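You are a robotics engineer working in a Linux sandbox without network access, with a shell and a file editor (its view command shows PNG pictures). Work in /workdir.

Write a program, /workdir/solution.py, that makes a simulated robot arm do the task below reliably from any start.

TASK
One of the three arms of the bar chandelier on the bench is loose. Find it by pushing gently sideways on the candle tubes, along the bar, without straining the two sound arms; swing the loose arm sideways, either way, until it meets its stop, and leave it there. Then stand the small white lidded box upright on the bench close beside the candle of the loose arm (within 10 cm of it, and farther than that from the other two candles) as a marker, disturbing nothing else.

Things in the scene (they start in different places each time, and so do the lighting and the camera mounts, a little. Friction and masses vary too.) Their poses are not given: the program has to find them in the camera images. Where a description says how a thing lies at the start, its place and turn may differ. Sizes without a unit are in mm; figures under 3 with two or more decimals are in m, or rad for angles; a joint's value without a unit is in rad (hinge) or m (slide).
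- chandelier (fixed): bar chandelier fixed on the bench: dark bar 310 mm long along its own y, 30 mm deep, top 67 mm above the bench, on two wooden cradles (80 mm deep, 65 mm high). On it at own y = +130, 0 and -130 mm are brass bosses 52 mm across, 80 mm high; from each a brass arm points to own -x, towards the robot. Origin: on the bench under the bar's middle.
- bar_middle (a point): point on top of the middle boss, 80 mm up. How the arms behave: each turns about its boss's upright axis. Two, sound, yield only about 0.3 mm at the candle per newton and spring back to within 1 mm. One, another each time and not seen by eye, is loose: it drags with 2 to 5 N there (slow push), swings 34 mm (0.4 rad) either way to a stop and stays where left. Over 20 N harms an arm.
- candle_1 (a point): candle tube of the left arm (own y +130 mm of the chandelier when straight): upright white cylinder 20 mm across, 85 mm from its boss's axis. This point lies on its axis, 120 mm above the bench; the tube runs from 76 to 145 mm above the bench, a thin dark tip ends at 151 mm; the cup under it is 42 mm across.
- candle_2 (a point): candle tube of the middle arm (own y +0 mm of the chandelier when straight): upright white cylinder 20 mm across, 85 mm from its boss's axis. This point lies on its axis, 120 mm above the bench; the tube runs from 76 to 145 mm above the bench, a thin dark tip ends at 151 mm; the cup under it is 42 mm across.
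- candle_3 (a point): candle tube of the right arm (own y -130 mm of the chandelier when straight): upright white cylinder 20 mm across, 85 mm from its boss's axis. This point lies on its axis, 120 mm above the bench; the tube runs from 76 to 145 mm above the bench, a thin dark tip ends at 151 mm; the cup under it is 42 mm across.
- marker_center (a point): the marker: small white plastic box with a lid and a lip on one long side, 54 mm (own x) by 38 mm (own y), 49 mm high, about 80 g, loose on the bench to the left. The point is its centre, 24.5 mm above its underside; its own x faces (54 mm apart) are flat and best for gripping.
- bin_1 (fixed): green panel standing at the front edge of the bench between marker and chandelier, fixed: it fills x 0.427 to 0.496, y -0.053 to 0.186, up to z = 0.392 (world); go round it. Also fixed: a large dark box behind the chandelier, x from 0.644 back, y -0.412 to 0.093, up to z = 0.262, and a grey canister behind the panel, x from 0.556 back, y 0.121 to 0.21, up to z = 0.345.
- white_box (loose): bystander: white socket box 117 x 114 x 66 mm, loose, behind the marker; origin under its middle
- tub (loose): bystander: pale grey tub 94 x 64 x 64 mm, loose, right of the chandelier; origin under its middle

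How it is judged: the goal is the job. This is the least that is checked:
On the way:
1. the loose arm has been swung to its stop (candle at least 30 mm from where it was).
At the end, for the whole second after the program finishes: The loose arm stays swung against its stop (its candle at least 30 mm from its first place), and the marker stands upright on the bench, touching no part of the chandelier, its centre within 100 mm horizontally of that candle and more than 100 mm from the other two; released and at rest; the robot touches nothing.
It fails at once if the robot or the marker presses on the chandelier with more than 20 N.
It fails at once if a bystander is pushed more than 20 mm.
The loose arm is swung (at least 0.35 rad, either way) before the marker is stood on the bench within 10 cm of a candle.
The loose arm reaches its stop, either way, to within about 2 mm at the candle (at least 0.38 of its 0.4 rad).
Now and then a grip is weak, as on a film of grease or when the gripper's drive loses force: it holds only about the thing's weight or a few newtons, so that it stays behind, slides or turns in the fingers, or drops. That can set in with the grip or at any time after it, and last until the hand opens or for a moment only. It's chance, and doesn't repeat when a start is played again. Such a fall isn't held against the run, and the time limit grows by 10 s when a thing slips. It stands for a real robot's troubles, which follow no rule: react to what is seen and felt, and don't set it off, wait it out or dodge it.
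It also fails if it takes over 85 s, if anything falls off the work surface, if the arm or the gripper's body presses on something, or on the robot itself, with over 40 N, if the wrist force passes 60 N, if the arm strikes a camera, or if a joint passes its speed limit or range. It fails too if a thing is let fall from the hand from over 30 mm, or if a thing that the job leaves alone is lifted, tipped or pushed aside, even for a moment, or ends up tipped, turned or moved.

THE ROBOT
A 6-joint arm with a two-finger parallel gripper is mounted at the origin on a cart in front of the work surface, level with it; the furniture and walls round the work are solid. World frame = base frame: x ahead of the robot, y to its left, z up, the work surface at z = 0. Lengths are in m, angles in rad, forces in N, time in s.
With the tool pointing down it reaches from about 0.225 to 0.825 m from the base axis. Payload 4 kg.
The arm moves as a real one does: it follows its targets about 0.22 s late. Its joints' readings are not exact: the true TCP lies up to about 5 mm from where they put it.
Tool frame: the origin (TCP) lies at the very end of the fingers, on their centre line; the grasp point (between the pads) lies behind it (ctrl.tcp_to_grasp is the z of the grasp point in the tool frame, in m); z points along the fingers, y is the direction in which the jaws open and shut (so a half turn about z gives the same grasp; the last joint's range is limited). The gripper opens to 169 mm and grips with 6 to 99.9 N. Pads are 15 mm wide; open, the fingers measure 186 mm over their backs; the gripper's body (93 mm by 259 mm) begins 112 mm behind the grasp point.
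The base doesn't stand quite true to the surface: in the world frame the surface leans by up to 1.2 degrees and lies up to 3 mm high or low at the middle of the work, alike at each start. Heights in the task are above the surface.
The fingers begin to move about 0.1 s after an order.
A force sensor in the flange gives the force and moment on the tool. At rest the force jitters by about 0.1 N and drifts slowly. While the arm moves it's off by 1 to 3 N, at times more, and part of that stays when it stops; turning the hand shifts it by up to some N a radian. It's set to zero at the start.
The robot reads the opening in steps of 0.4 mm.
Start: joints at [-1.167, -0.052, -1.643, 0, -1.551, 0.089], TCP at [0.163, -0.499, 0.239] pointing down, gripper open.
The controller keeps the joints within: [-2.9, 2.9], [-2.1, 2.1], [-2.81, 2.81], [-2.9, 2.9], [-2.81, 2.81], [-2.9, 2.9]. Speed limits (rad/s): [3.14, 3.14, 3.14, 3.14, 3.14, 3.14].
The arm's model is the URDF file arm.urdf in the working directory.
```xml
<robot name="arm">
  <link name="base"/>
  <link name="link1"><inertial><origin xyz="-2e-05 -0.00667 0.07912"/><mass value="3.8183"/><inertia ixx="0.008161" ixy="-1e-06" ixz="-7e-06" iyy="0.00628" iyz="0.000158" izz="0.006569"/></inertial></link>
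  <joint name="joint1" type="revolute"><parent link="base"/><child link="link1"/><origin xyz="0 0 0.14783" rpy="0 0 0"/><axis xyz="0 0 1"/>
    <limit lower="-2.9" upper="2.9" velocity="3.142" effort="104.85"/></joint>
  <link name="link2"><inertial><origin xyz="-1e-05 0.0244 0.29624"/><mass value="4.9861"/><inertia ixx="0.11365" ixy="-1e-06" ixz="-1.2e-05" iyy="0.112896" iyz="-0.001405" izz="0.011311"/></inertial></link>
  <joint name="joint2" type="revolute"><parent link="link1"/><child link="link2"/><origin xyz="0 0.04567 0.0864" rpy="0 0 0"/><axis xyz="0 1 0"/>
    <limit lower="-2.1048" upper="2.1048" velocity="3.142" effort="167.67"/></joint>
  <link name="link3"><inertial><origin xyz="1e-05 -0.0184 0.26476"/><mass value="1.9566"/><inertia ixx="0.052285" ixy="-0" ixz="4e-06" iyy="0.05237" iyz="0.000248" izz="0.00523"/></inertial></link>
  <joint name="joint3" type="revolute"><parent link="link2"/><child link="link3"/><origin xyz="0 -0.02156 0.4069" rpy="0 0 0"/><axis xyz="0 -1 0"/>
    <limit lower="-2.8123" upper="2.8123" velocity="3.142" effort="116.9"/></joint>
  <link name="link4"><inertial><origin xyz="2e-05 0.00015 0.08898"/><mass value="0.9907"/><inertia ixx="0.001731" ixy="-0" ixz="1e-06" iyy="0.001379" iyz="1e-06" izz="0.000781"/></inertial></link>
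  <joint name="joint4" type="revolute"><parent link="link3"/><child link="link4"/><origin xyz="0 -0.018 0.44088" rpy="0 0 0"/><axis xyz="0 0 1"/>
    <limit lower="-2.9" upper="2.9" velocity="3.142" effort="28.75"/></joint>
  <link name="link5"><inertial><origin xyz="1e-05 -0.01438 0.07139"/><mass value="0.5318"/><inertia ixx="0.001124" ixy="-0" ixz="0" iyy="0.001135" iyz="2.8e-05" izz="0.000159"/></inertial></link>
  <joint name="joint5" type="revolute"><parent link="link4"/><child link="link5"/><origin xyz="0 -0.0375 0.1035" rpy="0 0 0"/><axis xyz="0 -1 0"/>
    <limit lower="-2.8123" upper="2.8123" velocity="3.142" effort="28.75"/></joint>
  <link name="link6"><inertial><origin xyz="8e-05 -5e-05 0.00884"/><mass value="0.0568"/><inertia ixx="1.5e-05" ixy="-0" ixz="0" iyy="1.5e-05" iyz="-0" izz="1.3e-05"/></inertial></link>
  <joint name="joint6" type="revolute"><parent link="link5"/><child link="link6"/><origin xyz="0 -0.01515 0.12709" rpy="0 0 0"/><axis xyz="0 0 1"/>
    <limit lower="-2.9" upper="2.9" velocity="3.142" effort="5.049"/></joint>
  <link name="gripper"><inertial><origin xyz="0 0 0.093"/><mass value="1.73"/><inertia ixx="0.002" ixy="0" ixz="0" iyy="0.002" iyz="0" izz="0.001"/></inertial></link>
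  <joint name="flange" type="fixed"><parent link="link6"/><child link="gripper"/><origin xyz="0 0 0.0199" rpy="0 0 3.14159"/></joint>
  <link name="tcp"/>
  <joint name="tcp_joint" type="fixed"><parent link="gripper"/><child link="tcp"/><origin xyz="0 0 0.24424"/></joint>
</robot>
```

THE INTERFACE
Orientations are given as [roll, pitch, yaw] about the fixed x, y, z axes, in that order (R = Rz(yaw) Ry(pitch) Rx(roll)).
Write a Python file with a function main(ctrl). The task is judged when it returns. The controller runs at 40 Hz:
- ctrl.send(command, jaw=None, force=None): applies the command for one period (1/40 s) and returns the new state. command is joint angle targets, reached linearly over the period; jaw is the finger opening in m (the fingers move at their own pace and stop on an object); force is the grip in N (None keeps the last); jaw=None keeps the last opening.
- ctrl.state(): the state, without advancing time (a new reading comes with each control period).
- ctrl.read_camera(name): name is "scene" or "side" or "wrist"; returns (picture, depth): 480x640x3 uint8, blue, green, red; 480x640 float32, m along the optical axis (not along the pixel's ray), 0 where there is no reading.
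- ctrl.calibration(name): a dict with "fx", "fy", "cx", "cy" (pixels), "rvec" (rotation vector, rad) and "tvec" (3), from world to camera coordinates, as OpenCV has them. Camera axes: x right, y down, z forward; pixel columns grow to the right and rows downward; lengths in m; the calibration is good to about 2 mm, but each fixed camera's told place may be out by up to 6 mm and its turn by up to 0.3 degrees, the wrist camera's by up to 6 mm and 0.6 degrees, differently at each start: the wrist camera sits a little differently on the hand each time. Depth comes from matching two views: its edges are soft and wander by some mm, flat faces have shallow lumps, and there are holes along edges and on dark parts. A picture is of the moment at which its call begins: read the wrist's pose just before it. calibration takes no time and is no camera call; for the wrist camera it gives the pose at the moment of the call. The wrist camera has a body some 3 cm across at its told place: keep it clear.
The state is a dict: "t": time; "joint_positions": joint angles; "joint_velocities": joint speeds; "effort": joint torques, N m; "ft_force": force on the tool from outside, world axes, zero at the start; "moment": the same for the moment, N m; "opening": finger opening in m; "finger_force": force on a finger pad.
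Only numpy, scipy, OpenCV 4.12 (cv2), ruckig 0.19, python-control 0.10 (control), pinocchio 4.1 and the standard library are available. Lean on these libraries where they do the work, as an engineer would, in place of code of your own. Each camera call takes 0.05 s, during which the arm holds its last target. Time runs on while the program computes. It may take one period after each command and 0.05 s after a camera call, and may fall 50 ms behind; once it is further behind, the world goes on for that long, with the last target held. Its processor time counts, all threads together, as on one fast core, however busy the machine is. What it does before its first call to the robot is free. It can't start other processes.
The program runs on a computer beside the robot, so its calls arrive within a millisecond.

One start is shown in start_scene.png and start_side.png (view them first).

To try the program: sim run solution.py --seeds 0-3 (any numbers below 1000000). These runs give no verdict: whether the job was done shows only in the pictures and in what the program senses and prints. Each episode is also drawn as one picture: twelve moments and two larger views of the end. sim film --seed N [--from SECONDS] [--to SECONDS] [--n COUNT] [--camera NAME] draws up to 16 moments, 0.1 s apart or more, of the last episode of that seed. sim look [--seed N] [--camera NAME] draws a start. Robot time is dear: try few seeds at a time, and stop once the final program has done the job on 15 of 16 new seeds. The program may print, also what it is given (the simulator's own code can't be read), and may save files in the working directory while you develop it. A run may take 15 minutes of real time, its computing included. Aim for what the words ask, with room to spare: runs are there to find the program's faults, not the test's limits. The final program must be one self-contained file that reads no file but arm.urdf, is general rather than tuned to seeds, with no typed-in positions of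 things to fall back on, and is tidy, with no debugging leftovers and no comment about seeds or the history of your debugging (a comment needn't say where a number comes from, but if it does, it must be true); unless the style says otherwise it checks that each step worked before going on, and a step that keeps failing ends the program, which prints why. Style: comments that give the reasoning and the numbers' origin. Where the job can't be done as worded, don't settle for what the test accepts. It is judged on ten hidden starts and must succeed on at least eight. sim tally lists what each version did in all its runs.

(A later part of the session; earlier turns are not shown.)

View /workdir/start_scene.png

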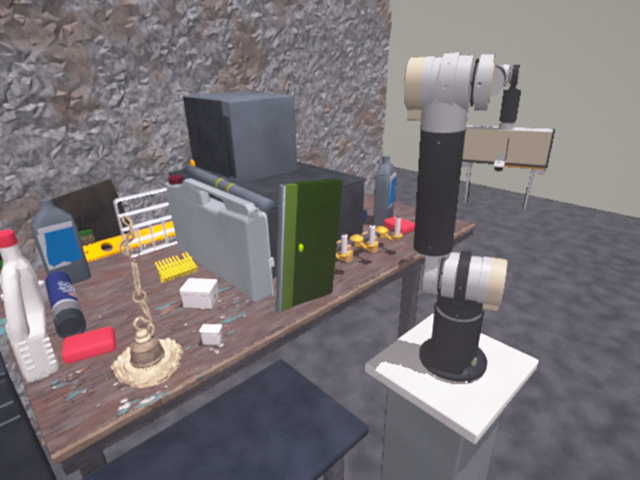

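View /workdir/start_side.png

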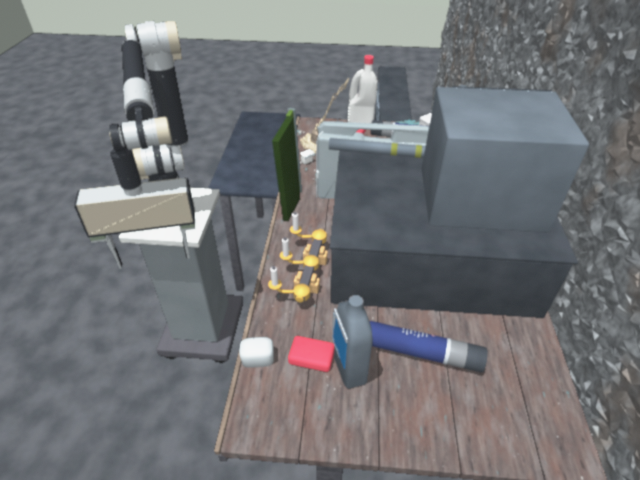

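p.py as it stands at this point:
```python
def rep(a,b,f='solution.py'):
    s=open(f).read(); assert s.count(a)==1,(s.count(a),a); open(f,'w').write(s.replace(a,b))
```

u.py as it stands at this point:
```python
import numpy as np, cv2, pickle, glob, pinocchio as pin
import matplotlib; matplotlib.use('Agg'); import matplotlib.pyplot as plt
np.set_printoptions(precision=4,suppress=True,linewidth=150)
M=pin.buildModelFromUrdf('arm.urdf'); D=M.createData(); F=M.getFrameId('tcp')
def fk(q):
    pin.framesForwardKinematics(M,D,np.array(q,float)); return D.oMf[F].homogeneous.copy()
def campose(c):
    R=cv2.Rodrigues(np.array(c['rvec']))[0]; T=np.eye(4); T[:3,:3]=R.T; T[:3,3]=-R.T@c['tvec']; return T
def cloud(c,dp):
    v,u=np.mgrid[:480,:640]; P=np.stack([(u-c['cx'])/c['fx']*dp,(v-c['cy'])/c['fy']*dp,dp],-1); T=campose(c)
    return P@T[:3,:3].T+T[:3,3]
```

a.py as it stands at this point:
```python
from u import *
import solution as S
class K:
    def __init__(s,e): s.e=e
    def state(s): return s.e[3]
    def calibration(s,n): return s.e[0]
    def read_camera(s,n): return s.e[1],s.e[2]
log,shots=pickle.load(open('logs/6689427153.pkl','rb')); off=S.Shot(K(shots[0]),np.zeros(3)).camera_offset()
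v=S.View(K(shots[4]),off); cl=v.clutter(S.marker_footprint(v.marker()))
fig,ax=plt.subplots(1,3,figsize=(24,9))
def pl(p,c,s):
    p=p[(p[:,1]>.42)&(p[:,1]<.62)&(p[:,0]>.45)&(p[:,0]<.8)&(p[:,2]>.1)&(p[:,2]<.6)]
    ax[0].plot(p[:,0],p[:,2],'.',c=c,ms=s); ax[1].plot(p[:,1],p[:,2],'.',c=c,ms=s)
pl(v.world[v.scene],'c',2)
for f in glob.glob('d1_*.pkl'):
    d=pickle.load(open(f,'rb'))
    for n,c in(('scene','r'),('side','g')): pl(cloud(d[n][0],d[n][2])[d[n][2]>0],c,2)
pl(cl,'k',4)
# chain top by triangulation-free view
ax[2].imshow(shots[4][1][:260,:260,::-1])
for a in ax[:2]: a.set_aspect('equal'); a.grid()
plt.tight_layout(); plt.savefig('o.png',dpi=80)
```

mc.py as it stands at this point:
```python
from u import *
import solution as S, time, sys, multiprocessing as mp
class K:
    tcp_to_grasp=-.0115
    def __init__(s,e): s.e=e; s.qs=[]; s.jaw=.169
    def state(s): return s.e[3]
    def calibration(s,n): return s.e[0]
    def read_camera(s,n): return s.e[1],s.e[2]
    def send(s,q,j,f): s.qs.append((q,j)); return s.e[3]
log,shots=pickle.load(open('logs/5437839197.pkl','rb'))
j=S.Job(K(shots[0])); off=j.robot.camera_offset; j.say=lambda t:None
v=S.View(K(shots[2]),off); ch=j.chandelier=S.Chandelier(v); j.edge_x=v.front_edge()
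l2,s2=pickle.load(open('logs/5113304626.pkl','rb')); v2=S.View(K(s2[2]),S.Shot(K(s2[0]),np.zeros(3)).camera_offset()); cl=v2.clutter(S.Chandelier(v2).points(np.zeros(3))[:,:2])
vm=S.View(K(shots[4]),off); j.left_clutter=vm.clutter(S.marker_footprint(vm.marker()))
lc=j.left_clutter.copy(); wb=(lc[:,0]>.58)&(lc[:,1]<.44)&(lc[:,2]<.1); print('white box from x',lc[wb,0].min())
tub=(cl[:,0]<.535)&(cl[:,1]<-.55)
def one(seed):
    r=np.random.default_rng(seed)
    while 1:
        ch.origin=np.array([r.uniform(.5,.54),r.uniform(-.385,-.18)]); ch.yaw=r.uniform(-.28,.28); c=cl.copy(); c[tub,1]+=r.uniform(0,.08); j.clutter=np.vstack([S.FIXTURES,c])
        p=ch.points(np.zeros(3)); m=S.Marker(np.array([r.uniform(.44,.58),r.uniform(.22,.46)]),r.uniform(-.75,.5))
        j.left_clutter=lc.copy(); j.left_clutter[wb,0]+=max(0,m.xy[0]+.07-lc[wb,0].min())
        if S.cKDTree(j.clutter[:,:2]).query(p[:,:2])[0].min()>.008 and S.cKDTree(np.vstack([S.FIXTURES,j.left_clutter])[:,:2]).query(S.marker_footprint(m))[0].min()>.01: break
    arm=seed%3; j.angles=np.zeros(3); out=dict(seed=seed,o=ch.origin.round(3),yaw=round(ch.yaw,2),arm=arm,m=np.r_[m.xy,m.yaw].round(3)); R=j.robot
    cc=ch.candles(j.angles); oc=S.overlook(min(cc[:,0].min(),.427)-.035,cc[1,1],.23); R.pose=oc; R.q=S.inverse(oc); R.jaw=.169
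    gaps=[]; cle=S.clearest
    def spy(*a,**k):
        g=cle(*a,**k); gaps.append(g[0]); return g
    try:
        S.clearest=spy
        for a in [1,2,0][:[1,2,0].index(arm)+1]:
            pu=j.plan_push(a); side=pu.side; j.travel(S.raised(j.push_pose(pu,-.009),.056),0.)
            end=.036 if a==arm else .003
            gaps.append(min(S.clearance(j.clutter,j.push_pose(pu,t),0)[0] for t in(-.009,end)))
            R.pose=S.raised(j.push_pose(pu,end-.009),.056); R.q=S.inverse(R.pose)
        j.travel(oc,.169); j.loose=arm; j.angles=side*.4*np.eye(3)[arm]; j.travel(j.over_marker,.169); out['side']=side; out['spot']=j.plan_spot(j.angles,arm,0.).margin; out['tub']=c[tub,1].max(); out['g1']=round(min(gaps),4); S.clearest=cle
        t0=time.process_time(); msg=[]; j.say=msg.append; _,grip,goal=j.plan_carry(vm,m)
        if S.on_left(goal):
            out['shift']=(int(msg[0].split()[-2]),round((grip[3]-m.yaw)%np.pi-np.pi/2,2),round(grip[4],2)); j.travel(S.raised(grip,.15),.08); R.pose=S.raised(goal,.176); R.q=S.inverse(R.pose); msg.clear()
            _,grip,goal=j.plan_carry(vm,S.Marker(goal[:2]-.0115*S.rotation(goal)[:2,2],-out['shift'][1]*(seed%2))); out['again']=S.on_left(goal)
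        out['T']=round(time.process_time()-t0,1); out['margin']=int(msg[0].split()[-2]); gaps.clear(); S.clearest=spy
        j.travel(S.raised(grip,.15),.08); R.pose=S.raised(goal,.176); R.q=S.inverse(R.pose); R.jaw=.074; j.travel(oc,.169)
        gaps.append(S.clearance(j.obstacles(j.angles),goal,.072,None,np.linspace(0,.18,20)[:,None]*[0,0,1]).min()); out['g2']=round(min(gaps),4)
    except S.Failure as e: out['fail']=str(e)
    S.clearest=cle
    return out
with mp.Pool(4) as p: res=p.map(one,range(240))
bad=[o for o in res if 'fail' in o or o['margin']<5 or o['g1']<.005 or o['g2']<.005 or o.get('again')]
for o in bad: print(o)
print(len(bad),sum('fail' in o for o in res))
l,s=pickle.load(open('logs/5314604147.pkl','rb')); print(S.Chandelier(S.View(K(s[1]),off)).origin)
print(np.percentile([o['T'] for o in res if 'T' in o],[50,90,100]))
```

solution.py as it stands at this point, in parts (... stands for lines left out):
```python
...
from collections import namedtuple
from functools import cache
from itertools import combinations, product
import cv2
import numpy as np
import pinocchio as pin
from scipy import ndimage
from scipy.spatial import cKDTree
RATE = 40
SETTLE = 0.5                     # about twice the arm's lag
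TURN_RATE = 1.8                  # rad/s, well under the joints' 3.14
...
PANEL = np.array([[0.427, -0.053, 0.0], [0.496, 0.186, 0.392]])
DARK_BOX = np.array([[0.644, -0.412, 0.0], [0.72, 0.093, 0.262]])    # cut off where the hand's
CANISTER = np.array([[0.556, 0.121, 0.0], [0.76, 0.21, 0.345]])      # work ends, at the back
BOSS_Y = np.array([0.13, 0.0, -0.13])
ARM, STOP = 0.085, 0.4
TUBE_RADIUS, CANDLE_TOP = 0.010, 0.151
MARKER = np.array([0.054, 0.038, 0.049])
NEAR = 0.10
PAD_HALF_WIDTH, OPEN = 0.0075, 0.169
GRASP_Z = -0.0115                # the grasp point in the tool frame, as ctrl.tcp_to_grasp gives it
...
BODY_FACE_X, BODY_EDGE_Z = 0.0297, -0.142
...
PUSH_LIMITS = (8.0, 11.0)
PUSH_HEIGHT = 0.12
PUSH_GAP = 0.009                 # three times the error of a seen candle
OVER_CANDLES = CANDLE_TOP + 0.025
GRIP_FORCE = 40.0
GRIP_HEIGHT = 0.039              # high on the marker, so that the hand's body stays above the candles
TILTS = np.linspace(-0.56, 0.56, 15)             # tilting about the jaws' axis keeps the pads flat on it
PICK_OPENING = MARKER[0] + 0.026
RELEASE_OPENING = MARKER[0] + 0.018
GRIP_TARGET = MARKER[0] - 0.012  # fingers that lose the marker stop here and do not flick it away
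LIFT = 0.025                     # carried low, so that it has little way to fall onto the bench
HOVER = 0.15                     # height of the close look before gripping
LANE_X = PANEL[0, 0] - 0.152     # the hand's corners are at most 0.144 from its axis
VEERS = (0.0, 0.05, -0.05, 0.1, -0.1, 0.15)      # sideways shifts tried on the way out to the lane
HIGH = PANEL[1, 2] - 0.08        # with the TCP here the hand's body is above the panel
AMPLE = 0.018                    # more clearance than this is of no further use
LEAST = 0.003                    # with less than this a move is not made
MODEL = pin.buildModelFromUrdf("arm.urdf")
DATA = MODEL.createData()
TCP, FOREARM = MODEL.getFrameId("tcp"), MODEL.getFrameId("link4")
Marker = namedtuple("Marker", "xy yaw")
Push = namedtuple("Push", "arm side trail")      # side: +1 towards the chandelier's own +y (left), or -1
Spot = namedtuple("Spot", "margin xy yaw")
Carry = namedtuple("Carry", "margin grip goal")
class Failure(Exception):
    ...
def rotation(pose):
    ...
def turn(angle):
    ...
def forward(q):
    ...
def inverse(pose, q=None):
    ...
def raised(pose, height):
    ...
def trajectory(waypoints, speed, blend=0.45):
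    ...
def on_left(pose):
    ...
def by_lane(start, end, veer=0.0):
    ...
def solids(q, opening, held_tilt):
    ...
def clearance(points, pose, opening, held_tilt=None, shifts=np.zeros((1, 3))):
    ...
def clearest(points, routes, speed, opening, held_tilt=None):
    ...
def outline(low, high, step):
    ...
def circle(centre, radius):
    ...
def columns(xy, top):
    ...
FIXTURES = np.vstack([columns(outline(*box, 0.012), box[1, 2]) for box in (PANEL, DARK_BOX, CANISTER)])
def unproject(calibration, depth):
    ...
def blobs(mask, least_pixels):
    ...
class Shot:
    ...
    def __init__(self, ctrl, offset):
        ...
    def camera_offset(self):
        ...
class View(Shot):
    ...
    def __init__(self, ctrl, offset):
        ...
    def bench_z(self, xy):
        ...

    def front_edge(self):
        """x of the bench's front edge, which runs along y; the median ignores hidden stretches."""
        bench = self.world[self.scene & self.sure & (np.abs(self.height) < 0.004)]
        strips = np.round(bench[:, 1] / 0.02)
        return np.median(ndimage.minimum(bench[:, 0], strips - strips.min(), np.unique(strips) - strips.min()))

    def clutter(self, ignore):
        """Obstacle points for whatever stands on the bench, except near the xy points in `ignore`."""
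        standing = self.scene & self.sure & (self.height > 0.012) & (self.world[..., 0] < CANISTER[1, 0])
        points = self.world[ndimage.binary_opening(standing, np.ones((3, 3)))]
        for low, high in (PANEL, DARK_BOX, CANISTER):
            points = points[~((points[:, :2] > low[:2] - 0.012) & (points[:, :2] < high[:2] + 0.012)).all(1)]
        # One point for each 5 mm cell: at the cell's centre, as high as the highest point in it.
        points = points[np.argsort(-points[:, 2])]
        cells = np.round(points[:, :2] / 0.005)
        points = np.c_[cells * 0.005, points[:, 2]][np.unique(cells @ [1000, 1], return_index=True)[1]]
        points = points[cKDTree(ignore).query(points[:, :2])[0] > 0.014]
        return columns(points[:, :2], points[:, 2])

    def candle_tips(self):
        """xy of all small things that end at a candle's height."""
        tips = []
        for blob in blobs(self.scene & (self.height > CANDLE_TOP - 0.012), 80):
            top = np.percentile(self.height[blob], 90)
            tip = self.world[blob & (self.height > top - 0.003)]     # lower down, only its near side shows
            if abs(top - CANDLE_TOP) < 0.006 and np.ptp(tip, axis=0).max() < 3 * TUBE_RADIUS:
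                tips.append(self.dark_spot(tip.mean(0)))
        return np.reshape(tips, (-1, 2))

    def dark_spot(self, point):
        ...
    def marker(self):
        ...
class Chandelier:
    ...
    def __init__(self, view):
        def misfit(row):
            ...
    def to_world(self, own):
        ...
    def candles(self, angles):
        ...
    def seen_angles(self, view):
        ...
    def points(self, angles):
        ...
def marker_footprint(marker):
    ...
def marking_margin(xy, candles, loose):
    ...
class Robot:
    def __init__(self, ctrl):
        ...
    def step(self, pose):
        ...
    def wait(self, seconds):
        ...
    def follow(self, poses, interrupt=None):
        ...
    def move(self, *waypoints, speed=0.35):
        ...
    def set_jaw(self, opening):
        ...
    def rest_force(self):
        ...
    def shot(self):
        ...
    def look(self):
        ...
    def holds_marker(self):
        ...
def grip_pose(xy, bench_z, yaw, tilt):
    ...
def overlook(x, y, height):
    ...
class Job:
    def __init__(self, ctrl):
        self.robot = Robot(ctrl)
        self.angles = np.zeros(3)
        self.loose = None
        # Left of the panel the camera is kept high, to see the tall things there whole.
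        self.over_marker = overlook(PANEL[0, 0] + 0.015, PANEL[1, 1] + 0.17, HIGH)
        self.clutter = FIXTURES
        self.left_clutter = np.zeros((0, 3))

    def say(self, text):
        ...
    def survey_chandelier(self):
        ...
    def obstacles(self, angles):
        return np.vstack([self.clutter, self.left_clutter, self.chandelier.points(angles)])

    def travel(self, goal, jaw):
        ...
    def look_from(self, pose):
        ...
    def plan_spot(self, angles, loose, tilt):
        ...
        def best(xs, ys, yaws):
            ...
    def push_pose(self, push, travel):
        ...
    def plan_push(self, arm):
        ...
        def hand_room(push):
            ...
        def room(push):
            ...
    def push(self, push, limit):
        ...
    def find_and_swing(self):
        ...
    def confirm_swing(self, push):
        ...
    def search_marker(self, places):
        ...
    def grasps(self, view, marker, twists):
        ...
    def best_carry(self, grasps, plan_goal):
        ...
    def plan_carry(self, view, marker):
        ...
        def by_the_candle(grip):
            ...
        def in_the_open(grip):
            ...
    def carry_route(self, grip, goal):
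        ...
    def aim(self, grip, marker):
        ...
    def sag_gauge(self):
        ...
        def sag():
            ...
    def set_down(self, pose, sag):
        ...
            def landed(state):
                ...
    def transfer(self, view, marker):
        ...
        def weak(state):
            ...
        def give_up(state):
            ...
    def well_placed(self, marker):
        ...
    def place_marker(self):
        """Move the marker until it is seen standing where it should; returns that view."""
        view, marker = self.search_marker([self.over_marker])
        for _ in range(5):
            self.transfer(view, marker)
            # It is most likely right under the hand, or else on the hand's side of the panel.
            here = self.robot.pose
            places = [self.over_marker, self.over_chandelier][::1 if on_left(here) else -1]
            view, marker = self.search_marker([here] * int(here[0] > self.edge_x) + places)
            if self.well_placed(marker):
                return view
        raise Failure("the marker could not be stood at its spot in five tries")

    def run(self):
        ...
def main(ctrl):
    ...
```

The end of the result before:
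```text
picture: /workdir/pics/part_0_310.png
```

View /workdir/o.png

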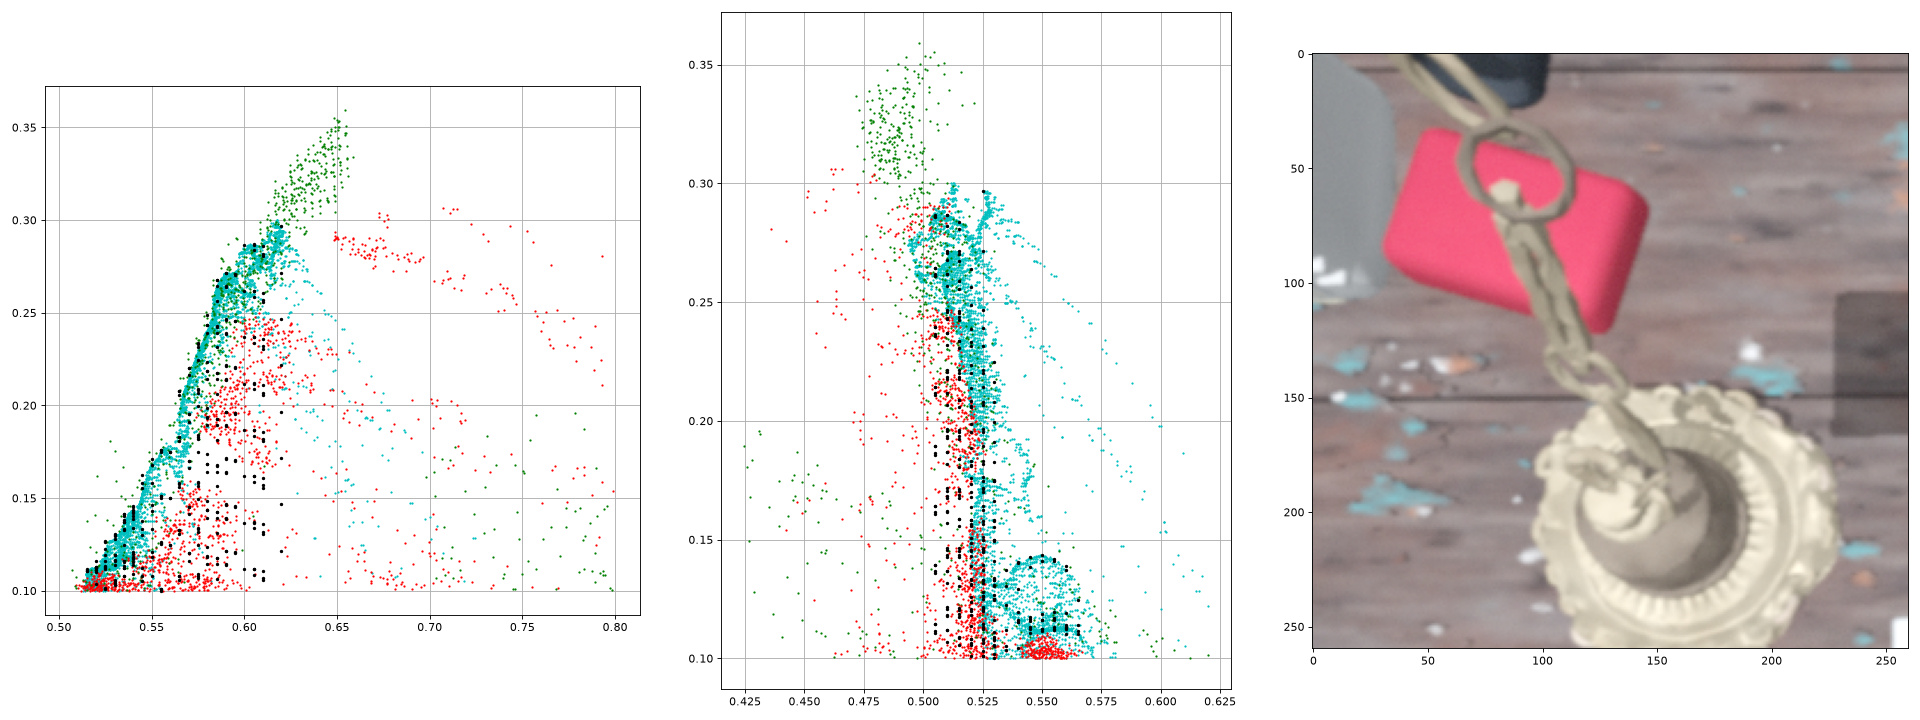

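```bash
cd /workdir; python3 - <<'E'
from p import rep
s=open('solution.py').read()
a=s.index('    def clutter(self, ignore)'); b=s.index('    def candle_tips')
s=s[:a]+'''    def obstacle_points(self, mask):
        """One column for each 5 mm cell of the masked pixels, leaving out the fixtures, which are known."""
        points = self.world[mask & (self.world[..., 0] < CANISTER[1, 0])]
        for low, high in (PANEL, DARK_BOX, CANISTER):
            points = points[~((points[:, :2] > low[:2] - 0.012) & (points[:, :2] < high[:2] + 0.012)).all(1)]
        points = points[np.argsort(-points[:, 2])]
        cells = np.round(points[:, :2] / 0.005)
        highest = np.unique(cells @ [1000, 1], return_index=True)[1]
        return columns(cells[highest] * 0.005, points[highest, 2])

    def clutter(self, ignore):
        """Obstacle points for whatever stands on the bench, except near the xy points in `ignore`."""
        standing = self.scene & self.sure & (self.height > 0.012)
        points = self.obstacle_points(ndimage.binary_opening(standing, np.ones((3, 3))))
        return points[cKDTree(ignore).query(points[:, :2])[0] > 0.014]

    def tall_things(self):
        """Obstacle points at the height of the hand's body and wrist, thin things such as a chain included.

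        These are all edge, so instead of the sure pixels those are kept that have nothing nearer beside them.
        """
        depth = np.where(self.depth > 0, self.depth, np.inf)
        nearest = self.depth - ndimage.minimum_filter(depth, 5) < 0.015
        by_the_hand = ndimage.maximum_filter((self.depth > 0) & ~self.scene, 25)
        tall = self.scene & nearest & ~by_the_hand & (self.height > 0.12)
        return self.obstacle_points(tall & (ndimage.uniform_filter(tall.astype(float), 5) > 0.2))

'''+s[b:]
open('solution.py','w').write(s)
rep('''        # Left of the panel the camera is kept high, to see the tall things there whole.
''','')
rep('''        self.left_clutter = np.zeros((0, 3))
''','''        self.left_clutter = self.tall_things = np.zeros((0, 3))
''')
rep("[self.clutter, self.left_clutter, self.chandelier","[self.clutter, self.left_clutter, self.tall_things, self.chandelier")
rep('''        view, marker = self.search_marker([self.over_marker])
''','''        # A tilted hand leans far out, so what stands left of the panel must be seen up to its top.
        from_above = overlook(PANEL[1, 0] + 0.02, PANEL[1, 1] + 0.22, PANEL[1, 2] + 0.07)
        self.tall_things = self.look_from(from_above).tall_things()
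        view, marker = self.search_marker([self.over_marker])
''')
E
cat solution.py tail.py > dev.py; sim run dev.py --seeds 310
cat > a.py <<'E'
from u import *
import solution as S,os
class K:
    def __init__(s,e): s.e=e
    def state(s): return s.e[3]
    def calibration(s,n): return s.e[0]
    def read_camera(s,n): return s.e[1],s.e[2]
f=max(glob.glob('logs/*.pkl'),key=os.path.getmtime); os.system('cp %s s310.pkl'%f)
log,shots=pickle.load(open(f,'rb')); off=S.Shot(K(shots[0]),np.zeros(3)).camera_offset()
v=S.View(K(shots[4]),off); t=v.tall_things(); print(len(t),S.View(K(shots[5]),off).marker())
fig,ax=plt.subplots(1,3,figsize=(24,9)); o=np.argsort(t[:,2])
ax[0].scatter(-t[o,1],t[o,0],c=t[o,2],s=12,cmap='turbo'); ax[0].plot(-S.FIXTURES[:,1],S.FIXTURES[:,0],'k.',ms=2); ax[1].plot(t[:,0],t[:,2],'k.')
ax[2].imshow(shots[4][1][...,::-1])
for a in ax[:2]: a.set_aspect('equal'); a.grid()
plt.tight_layout(); plt.savefig('o.png',dpi=80)
E
python3 a.py
```

View /workdir/o.png

```text
seed 310: ran (60.71 s, 0.93 s of it while the program computed)
  peaks (forces smoothed over 0.04 s; joint_speed as a share of its limit): {'wrist_N': 9.7, 'joint_speed': 0.62}
  printed:
      3.2 s  chandelier at [ 0.584 -0.278], turned -0.08 rad
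     11.8 s  candle 2 pushed left: 3.4 mm at 8.2 N
     25.5 s  candle 3 pushed left: 37.4 mm at 8.2 N
     28.4 s  arms seen at [0.007 0.008 0.404] rad
     33.9 s  taking the marker from [0.545 0.282] into the open, hand tilted 0.24 rad, least margin 18 mm
     45.3 s  marker at [0.525 0.322]: 422 mm from the chandelier, [464. 593. 691.] mm from the candles
     45.4 s  taking the marker from [0.525 0.322] to the loose candle, hand tilted 0.00 rad, least margin 18 mm
     59.3 s  marker at [ 0.444 -0.402]: 20 mm from the chandelier, [269. 142.  64.] mm from the candles
     59.3 s  done: the arm of candle 3 is the loose one
    logs/7168498581.pkl
seed 310 drawn, picture: /workdir/pics/film_63_310.png
1 run
3847 Marker(xy=array([0.5453, 0.2821]), yaw=np.float64(-0.5491811676086273))
```

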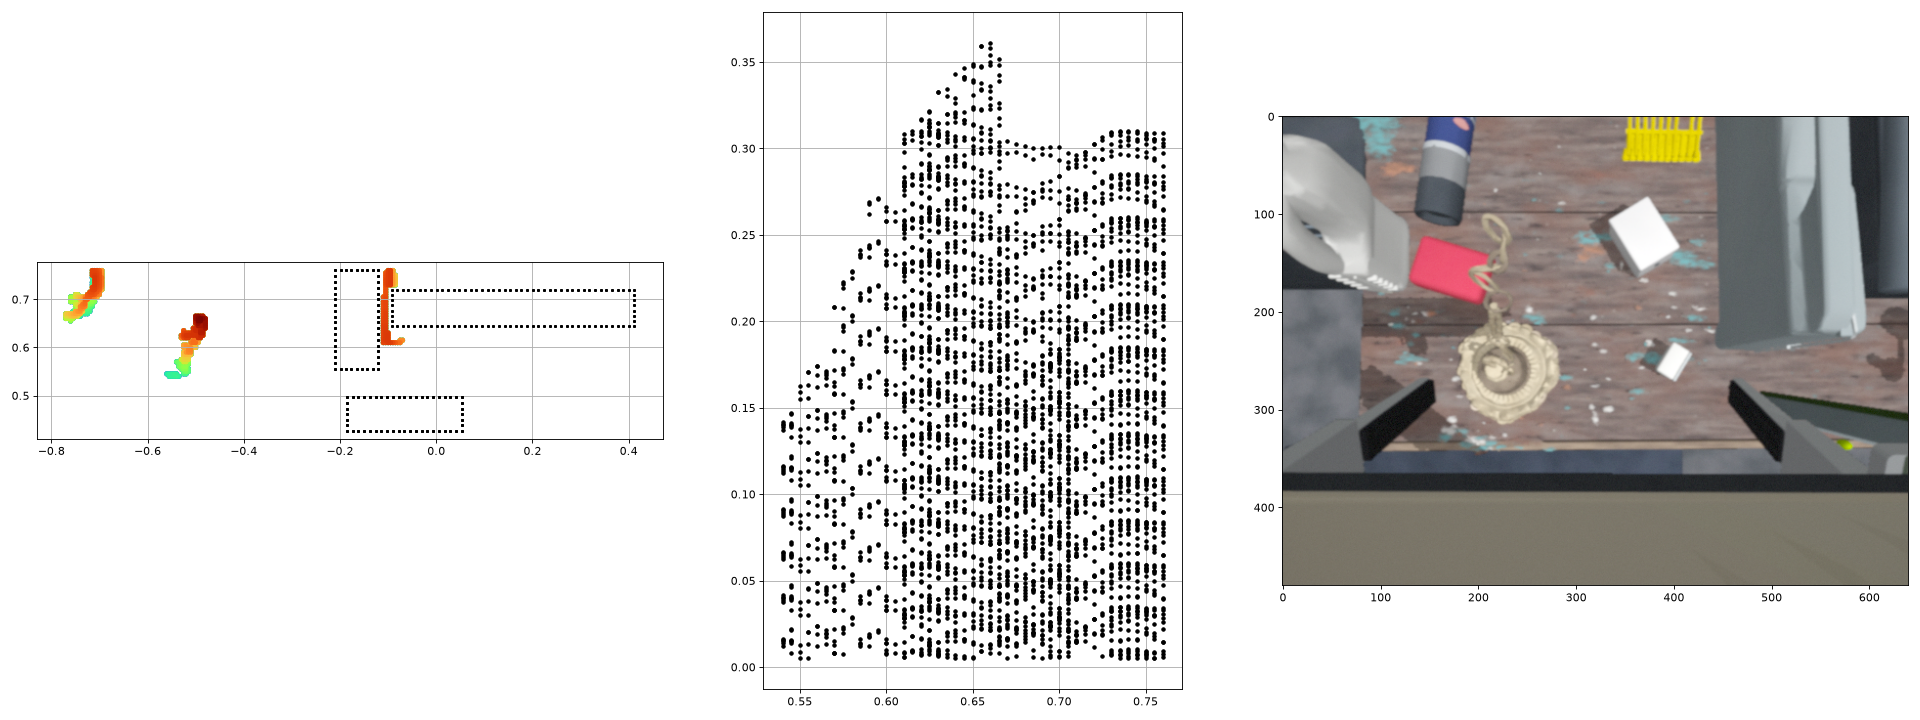

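```bash
cd /workdir; python3 - <<'E'
s=open('mc.py').read()
s=s.replace("r.uniform(.5,.54)","r.uniform(.505,.61)").replace("lc=j.left","s3=pickle.load(open('s310.pkl','rb'))[1]; j.tall_things=S.View(K(s3[4]),S.Shot(K(s3[0]),np.zeros(3)).camera_offset()).tall_things()\nlc=j.left").replace("range(240)","range(400)").replace("j.travel(j.over_marker,.169)","j.travel(S.overlook(.516,.406,.462),.169); j.travel(j.over_marker,.169)")
open('mc.py','w').write(s)
E
OMP_NUM_THREADS=1 OPENBLAS_NUM_THREADS=1 python3 mc.py | sed 's/np.float64//g;s/array//g;s/np.False_/F/'; awk 'length>120' solution.py
```

```text
white box from x 0.605
{'seed': 315, 'o': ([ 0.508, -0.269]), 'yaw': 0.23, 'arm': 0, 'm': ([ 0.565,  0.355, -0.598]), 'side': 1, 'spot': (0.0034206509590148926), 'tub': (-0.5572414332107959), 'g1': (0.018), 'T': 0.5, 'margin': 3, 'g2': (0.0034)}
{'seed': 390, 'o': ([ 0.506, -0.217]), 'yaw': 0.22, 'arm': 0, 'm': ([ 0.501,  0.28 , -0.015]), 'side': 1, 'spot': (-0.005144346505403519), 'tub': (-0.5621905851582555), 'g1': (0.018), 'T': 1.4, 'margin': 3, 'g2': (0.0032)}
2 0
[ 0.5918 -0.2665]
[0.3 1.6 4.5]
```

```bash
cd /workdir; sim run solution.py --seeds 400-407 | grep -v drawn
```

```text
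seed 400: ran (41.33 s, 0.33 s of it while the program computed)
  peaks (forces smoothed over 0.04 s; joint_speed as a share of its limit): {'wrist_N': 9.01, 'joint_speed': 0.67}
  printed:
      3.1 s  chandelier at [ 0.562 -0.359], turned -0.12 rad
     17.6 s  candle 2 pushed right: 36.4 mm at 8.1 N
     20.6 s  arms seen at [-0.001 -0.404  0.001] rad
     25.9 s  taking the marker from [0.495 0.245] to the loose candle, hand tilted 0.32 rad, least margin 17 mm
     40.0 s  marker at [ 0.436 -0.324]: 20 mm from the chandelier, [119.  74. 156.] mm from the candles
     40.0 s  done: the arm of candle 2 is the loose one
seed 401: ran (48.53 s, 0.57 s of it while the program computed)
  peaks (forces smoothed over 0.04 s; joint_speed as a share of its limit): {'wrist_N': 9.37, 'joint_speed': 0.67}
  printed:
      3.3 s  chandelier at [ 0.587 -0.222], turned 0.10 rad
     11.2 s  candle 2 pushed left: 1.8 mm at 8.1 N
     24.6 s  candle 3 pushed right: 38.1 mm at 8.2 N
     27.5 s  arms seen at [-0.003  0.008 -0.401] rad
     32.5 s  taking the marker from [0.531 0.418] to the loose candle, hand tilted 0.08 rad, least margin 18 mm
     47.2 s  marker at [ 0.465 -0.393]: 20 mm from the chandelier, [292. 166.  60.] mm from the candles
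     47.2 s  done: the arm of candle 3 is the loose one
seed 402: ran (60.84 s, 1.02 s of it while the program computed)
  peaks (forces smoothed over 0.04 s; joint_speed as a share of its limit): {'wrist_N': 9.04, 'joint_speed': 0.64}
  printed:
      3.2 s  chandelier at [ 0.593 -0.374], turned 0.03 rad
     11.1 s  candle 2 pushed right: 1.4 mm at 8.3 N
     23.6 s  candle 3 pushed right: 35.8 mm at 8.1 N
     26.5 s  arms seen at [ 0.001 -0.005 -0.399] rad
     32.0 s  taking the marker from [0.55  0.422] to the loose candle, hand tilted -0.16 rad, least margin 18 mm
     37.0 s  the grip is weak or the marker has slid: putting it back
     41.5 s  marker at [0.55  0.419]: 614 mm from the chandelier, [667. 797. 959.] mm from the candles
     41.8 s  taking the marker from [0.55  0.419] to the loose candle, hand tilted -0.08 rad, least margin 17 mm
     56.7 s  marker at [ 0.46  -0.485]: 31 mm from the chandelier, [242. 118.  82.] mm from the candles
     59.5 s  arms seen at [ 0.003 -0.006 -0.397] rad
     59.5 s  done: the arm of candle 3 is the loose one
seed 403: ran (41.28 s, 0.61 s of it while the program computed)
  peaks (forces smoothed over 0.04 s; joint_speed as a share of its limit): {'wrist_N': 9.46, 'joint_speed': 0.66}
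  printed:
      3.2 s  chandelier at [ 0.57  -0.241], turned 0.11 rad
     17.1 s  candle 2 pushed right: 36.0 mm at 8.2 N
     20.0 s  arms seen at [ 0.002 -0.402 -0.001] rad
     25.2 s  taking the marker from [0.531 0.302] to the loose candle, hand tilted 0.00 rad, least margin 17 mm
     40.0 s  marker at [ 0.437 -0.282]: 19 mm from the chandelier, [164.  59. 116.] mm from the candles
     40.0 s  done: the arm of candle 2 is the loose one
seed 404: ran (46.01 s, 0.33 s of it while the program computed)
  peaks (forces smoothed over 0.04 s; joint_speed as a share of its limit): {'wrist_N': 8.76, 'joint_speed': 0.7}
  printed:
      3.2 s  chandelier at [ 0.59  -0.356], turned 0.01 rad
     18.2 s  candle 2 pushed left: 38.1 mm at 8.1 N
     21.2 s  arms seen at [ 0.001  0.401 -0.001] rad
     26.6 s  taking the marker from [0.54  0.247] to the loose candle, hand tilted -0.32 rad, least margin 18 mm
     42.1 s  marker at [ 0.459 -0.379]: 22 mm from the chandelier, [158.  76. 118.] mm from the candles
     44.7 s  arms seen at [0.001 0.401 0.003] rad
     44.7 s  done: the arm of candle 2 is the loose one
seed 405: ran (49.27 s, 0.74 s of it while the program computed)
  peaks (forces smoothed over 0.04 s; joint_speed as a share of its limit): {'wrist_N': 8.64, 'joint_speed': 0.65}
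  printed:
      3.2 s  chandelier at [ 0.603 -0.311], turned 0.06 rad
     10.9 s  candle 2 pushed right: 1.6 mm at 8.2 N
     24.8 s  candle 3 pushed left: 38.1 mm at 8.1 N
     27.7 s  arms seen at [ 0.002 -0.006  0.406] rad
     33.0 s  taking the marker from [0.541 0.344] to the loose candle, hand tilted 0.00 rad, least margin 18 mm
     48.0 s  marker at [ 0.472 -0.431]: 21 mm from the chandelier, [247. 123.  61.] mm from the candles
     48.0 s  done: the arm of candle 3 is the loose one
seed 406: ran (42.75 s, 0.33 s of it while the program computed)
  peaks (forces smoothed over 0.04 s; joint_speed as a share of its limit): {'wrist_N': 9.53, 'joint_speed': 0.66}
  printed:
      3.3 s  chandelier at [ 0.574 -0.386], turned -0.08 rad
     18.9 s  candle 2 pushed left: 38.6 mm at 8.2 N
     21.9 s  arms seen at [ 0.004  0.402 -0.001] rad
     27.2 s  taking the marker from [0.455 0.394] to the loose candle, hand tilted 0.00 rad, least margin 18 mm
     41.5 s  marker at [ 0.437 -0.352]: 21 mm from the chandelier, [119.  61. 163.] mm from the candles
     41.5 s  done: the arm of candle 2 is the loose one
seed 407: ran (61.47 s, 0.64 s of it while the program computed)
  peaks (forces smoothed over 0.04 s; joint_speed as a share of its limit): {'wrist_N': 9.45, 'joint_speed': 0.68}
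  printed:
      3.3 s  chandelier at [ 0.562 -0.376], turned -0.07 rad
     11.2 s  candle 2 pushed right: 1.3 mm at 8.0 N
     18.1 s  candle 3 pushed left: 3.6 mm at 8.3 N
     30.5 s  candle 1 pushed right: 34.6 mm at 8.4 N
     33.6 s  arms seen at [-0.402 -0.006  0.008] rad
     38.9 s  taking the marker from [0.474 0.238] to the loose candle, hand tilted 0.40 rad, least margin 18 mm
     43.5 s  the grip is weak or the marker has slid: putting it back
     47.7 s  marker at [0.472 0.239]: 445 mm from the chandelier, [513. 609. 738.] mm from the candles
     47.8 s  taking the marker from [0.472 0.239] to the loose candle, hand tilted 0.40 rad, least margin 18 mm
     60.2 s  marker at [ 0.437 -0.229]: 21 mm from the chandelier, [ 71. 147. 273.] mm from the candles
     60.2 s  done: the arm of candle 1 is the loose one
8 run
```

```bash
cd /workdir; sim run solution.py --seeds 408-415 | grep -v drawn; python3 - <<'E'
import cv2,glob,numpy as np,os
ims=[cv2.putText(cv2.resize(cv2.imread(max(glob.glob('pics/film_*_%d.png'%s),key=os.path.getmtime))[675:,:600],(480,360)),str(s),(380,30),0,1,(0,255,255),2) for s in range(400,416)]
cv2.imwrite('o.png',np.vstack([np.hstack(ims[i:i+4]) for i in range(0,16,4)]))
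E
sim tally
```

View /workdir/o.png

```text
seed 408: ran (41.94 s, 0.97 s of it while the program computed)
  peaks (forces smoothed over 0.04 s; joint_speed as a share of its limit): {'wrist_N': 9.57, 'joint_speed': 0.66}
  printed:
      3.2 s  chandelier at [ 0.535 -0.32 ], turned 0.10 rad
     17.9 s  candle 2 pushed left: 37.2 mm at 8.2 N
     20.9 s  arms seen at [-0.     0.4   -0.001] rad
     26.6 s  taking the marker from [0.484 0.416] to the loose candle, hand tilted 0.00 rad, least margin 12 mm
     40.6 s  marker at [ 0.436 -0.348]: 14 mm from the chandelier, [149.  56. 113.] mm from the candles
     40.6 s  done: the arm of candle 2 is the loose one
seed 409: ran (57.29 s, 1.87 s of it while the program computed)
  peaks (forces smoothed over 0.04 s; joint_speed as a share of its limit): {'wrist_N': 8.66, 'joint_speed': 0.64}
  printed:
      3.2 s  chandelier at [ 0.544 -0.226], turned 0.10 rad
     11.4 s  candle 2 pushed left: 3.7 mm at 8.3 N
     18.4 s  candle 3 pushed left: 3.7 mm at 8.3 N
     31.8 s  candle 1 pushed left: 38.8 mm at 8.2 N
     35.2 s  arms seen at [0.411 0.006 0.007] rad
     41.6 s  taking the marker from [0.491 0.333] to the loose candle, hand tilted -0.16 rad, least margin 11 mm
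     56.0 s  marker at [ 0.437 -0.126]: 15 mm from the chandelier, [ 56. 111. 240.] mm from the candles
     56.0 s  done: the arm of candle 1 is the loose one
seed 410: ran (55.77 s, 0.69 s of it while the program computed)
  peaks (forces smoothed over 0.04 s; joint_speed as a share of its limit): {'wrist_N': 9.6, 'joint_speed': 0.66}
  printed:
      3.1 s  chandelier at [ 0.592 -0.326], turned 0.04 rad
     10.7 s  candle 2 pushed right: 1.2 mm at 8.2 N
     17.8 s  candle 3 pushed left: 3.7 mm at 8.3 N
     32.0 s  candle 1 pushed left: 39.1 mm at 8.1 N
     35.1 s  arms seen at [ 0.404 -0.005  0.008] rad
     40.4 s  taking the marker from [0.56  0.344] to the loose candle, hand tilted 0.00 rad, least margin 18 mm
     54.5 s  marker at [ 0.446 -0.203]: 23 mm from the chandelier, [ 71. 141. 265.] mm from the candles
     54.5 s  done: the arm of candle 1 is the loose one
seed 411: ran (49.27 s, 0.54 s of it while the program computed)
  peaks (forces smoothed over 0.04 s; joint_speed as a share of its limit): {'wrist_N': 8.84, 'joint_speed': 0.63}
  printed:
      3.1 s  chandelier at [ 0.601 -0.303], turned 0.06 rad
     11.1 s  candle 2 pushed right: 2.2 mm at 8.3 N
     25.1 s  candle 3 pushed left: 37.7 mm at 8.3 N
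     28.1 s  arms seen at [ 0.003 -0.007  0.402] rad
     33.2 s  taking the marker from [0.55  0.336] to the loose candle, hand tilted 0.00 rad, least margin 18 mm
     48.0 s  marker at [ 0.471 -0.423]: 21 mm from the chandelier, [248. 124.  61.] mm from the candles
     48.0 s  done: the arm of candle 3 is the loose one
seed 412: ran (55.37 s, 0.57 s of it while the program computed)
  peaks (forces smoothed over 0.04 s; joint_speed as a share of its limit): {'wrist_N': 8.78, 'joint_speed': 0.7}
  printed:
      3.2 s  chandelier at [ 0.512 -0.366], turned -0.35 rad
     11.5 s  candle 2 pushed left: 2.6 mm at 8.2 N
     18.0 s  candle 3 pushed right: 3.0 mm at 8.2 N
     31.1 s  candle 1 pushed right: 36.1 mm at 8.1 N
     34.4 s  arms seen at [-0.41   0.005 -0.006] rad
     39.6 s  taking the marker from [0.465 0.4  ] to the loose candle, hand tilted 0.00 rad, least margin 18 mm
     54.1 s  marker at [ 0.45  -0.191]: 21 mm from the chandelier, [ 62. 147. 275.] mm from the candles
     54.1 s  done: the arm of candle 1 is the loose one
seed 413: ran (42.15 s, 0.3 s of it while the program computed)
  peaks (forces smoothed over 0.04 s; joint_speed as a share of its limit): {'wrist_N': 10.21, 'joint_speed': 0.65}
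  printed:
      3.2 s  chandelier at [ 0.588 -0.253], turned -0.05 rad
     18.6 s  candle 2 pushed left: 38.2 mm at 8.2 N
     21.6 s  arms seen at [0.004 0.402 0.   ] rad
     26.6 s  taking the marker from [0.498 0.382] to the loose candle, hand tilted 0.00 rad, least margin 18 mm
     40.9 s  marker at [ 0.451 -0.227]: 21 mm from the chandelier, [122.  61. 159.] mm from the candles
     40.9 s  done: the arm of candle 2 is the loose one
seed 414: ran (66.97 s, 3.09 s of it while the program computed)
  peaks (forces smoothed over 0.04 s; joint_speed as a share of its limit): {'wrist_N': 9.9, 'joint_speed': 0.67}
  printed:
      3.2 s  chandelier at [ 0.527 -0.295], turned -0.01 rad
     11.7 s  candle 2 pushed left: 3.6 mm at 8.2 N
     18.7 s  candle 3 pushed left: 3.9 mm at 8.7 N
     32.7 s  candle 1 pushed left: 39.3 mm at 8.3 N
     35.8 s  arms seen at [0.402 0.007 0.007] rad
     42.0 s  taking the marker from [0.467 0.366] to the loose candle, hand tilted 0.08 rad, least margin 11 mm
     46.7 s  the grip is weak or the marker has slid: putting it back
     51.1 s  marker at [0.468 0.366]: 450 mm from the chandelier, [498. 661. 791.] mm from the candles
     52.2 s  taking the marker from [0.468 0.366] to the loose candle, hand tilted 0.08 rad, least margin 11 mm
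     65.7 s  marker at [ 0.435 -0.183]: 13 mm from the chandelier, [ 54. 112. 241.] mm from the candles
     65.7 s  done: the arm of candle 1 is the loose one
seed 415: ran (49.77 s, 0.42 s of it while the program computed)
  peaks (forces smoothed over 0.04 s; joint_speed as a share of its limit): {'wrist_N': 9.8, 'joint_speed': 0.63}
  printed:
      3.1 s  chandelier at [ 0.532 -0.281], turned -0.02 rad
     10.8 s  candle 2 pushed right: 1.3 mm at 8.2 N
     24.9 s  candle 3 pushed left: 38.4 mm at 8.2 N
     27.9 s  arms seen at [-0.    -0.005  0.404] rad
     33.0 s  taking the marker from [0.49  0.331] to the loose candle, hand tilted 0.00 rad, least margin 18 mm
     48.5 s  marker at [ 0.447 -0.439]: 22 mm from the chandelier, [290. 160.  63.] mm from the candles
     48.5 s  done: the arm of candle 3 is the loose one
8 run
versions 1-3: 10 runs
version 4, dev.py: 1 runs, on seeds 0; peak wrist force 10 N, highest fall 0 mm, largest shift of a thing to be left alone 0 mm
version 5, dev.py: 6 runs, on seeds 1-6; peak wrist force 10 N, highest fall 0 mm, largest shift of a thing to be left alone 0 mm
version 6, dev.py: 8 runs, on seeds 10-17; peak wrist force 10 N, highest fall 0 mm, largest shift of a thing to be left alone 0 mm
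version 7, dev.py: 1 runs, on seeds 2; peak wrist force 10 N, highest fall 0 mm, largest shift of a thing to be left alone 0 mm
version 8, solution.py: 8 runs, on seeds 100-107; peak wrist force 11 N, highest fall 0 mm, largest shift of a thing to be left alone 0 mm
version 9, dev.py: 1 runs, on seeds 103; peak wrist force 10 N, highest fall 0 mm, largest shift of a thing to be left alone 0 mm
version 10, dev.py: 2 runs, on seeds 101,103; peak wrist force 10 N, highest fall 0 mm, largest shift of a thing to be left alone 0 mm
version 11, solution.py: 8 runs, on seeds 200-207; peak wrist force 11 N, highest fall 0 mm, largest shift of a thing to be left alone 0 mm
version 12, dev.py: 1 runs, on seeds 204; peak wrist force 10 N, highest fall 0 mm, largest shift of a thing to be left alone 0 mm
version 13, solution.py: 16 runs, on seeds 300-315; peak wrist force 10 N, highest fall 0 mm, largest shift of a thing to be left alone 0 mm
version 14, dev.py: 1 runs, on seeds 310; peak wrist force 10 N, highest fall 0 mm, largest shift of a thing to be left alone 0 mm
version 15, solution.py as it stands: 16 runs, on seeds 400-415; peak wrist force 10 N, highest fall 0 mm, largest shift of a thing to be left alone 0 mm
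```

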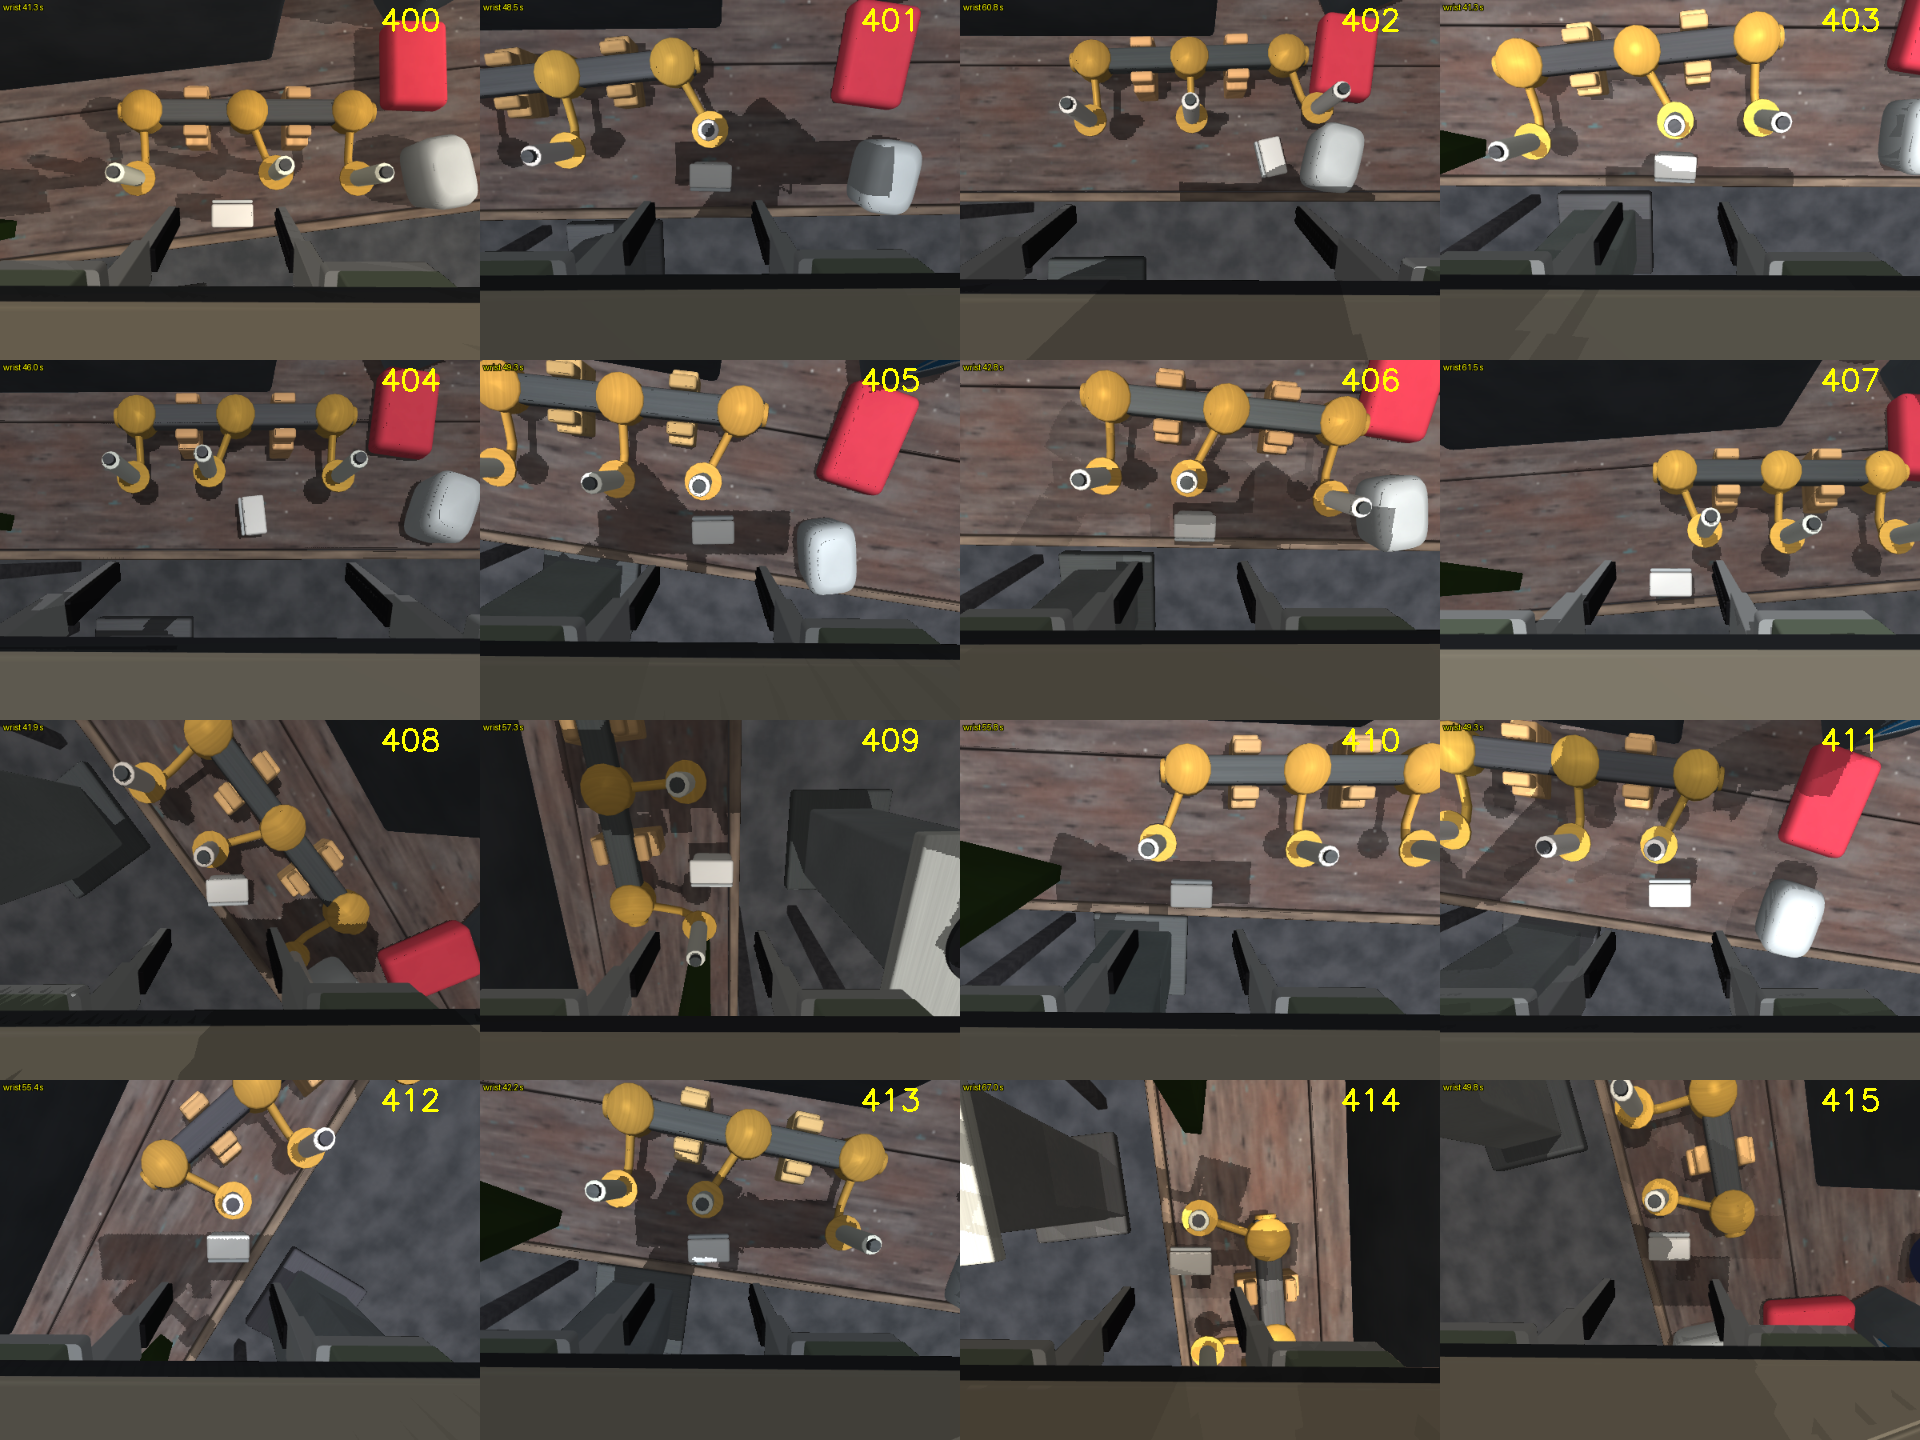

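```bash
cd /workdir; rm -rf logs __pycache__ *.pkl a.py u.py p.py pl.py mc.py dev.py tail.py grab.py grab2.py o.png o2.png w.png; ls; grep -niE "seed|pickle|debug|open\(" solution.py; sim tally | tail -1
```

```text
arm.urdf
pics
solution.py
start_scene.png
start_side.png
720:        def in_the_open(grip):
version 15, solution.py as it stands: 16 runs, on seeds 400-415; peak wrist force 10 N, highest fall 0 mm, largest shift of a thing to be left alone 0 mm
```

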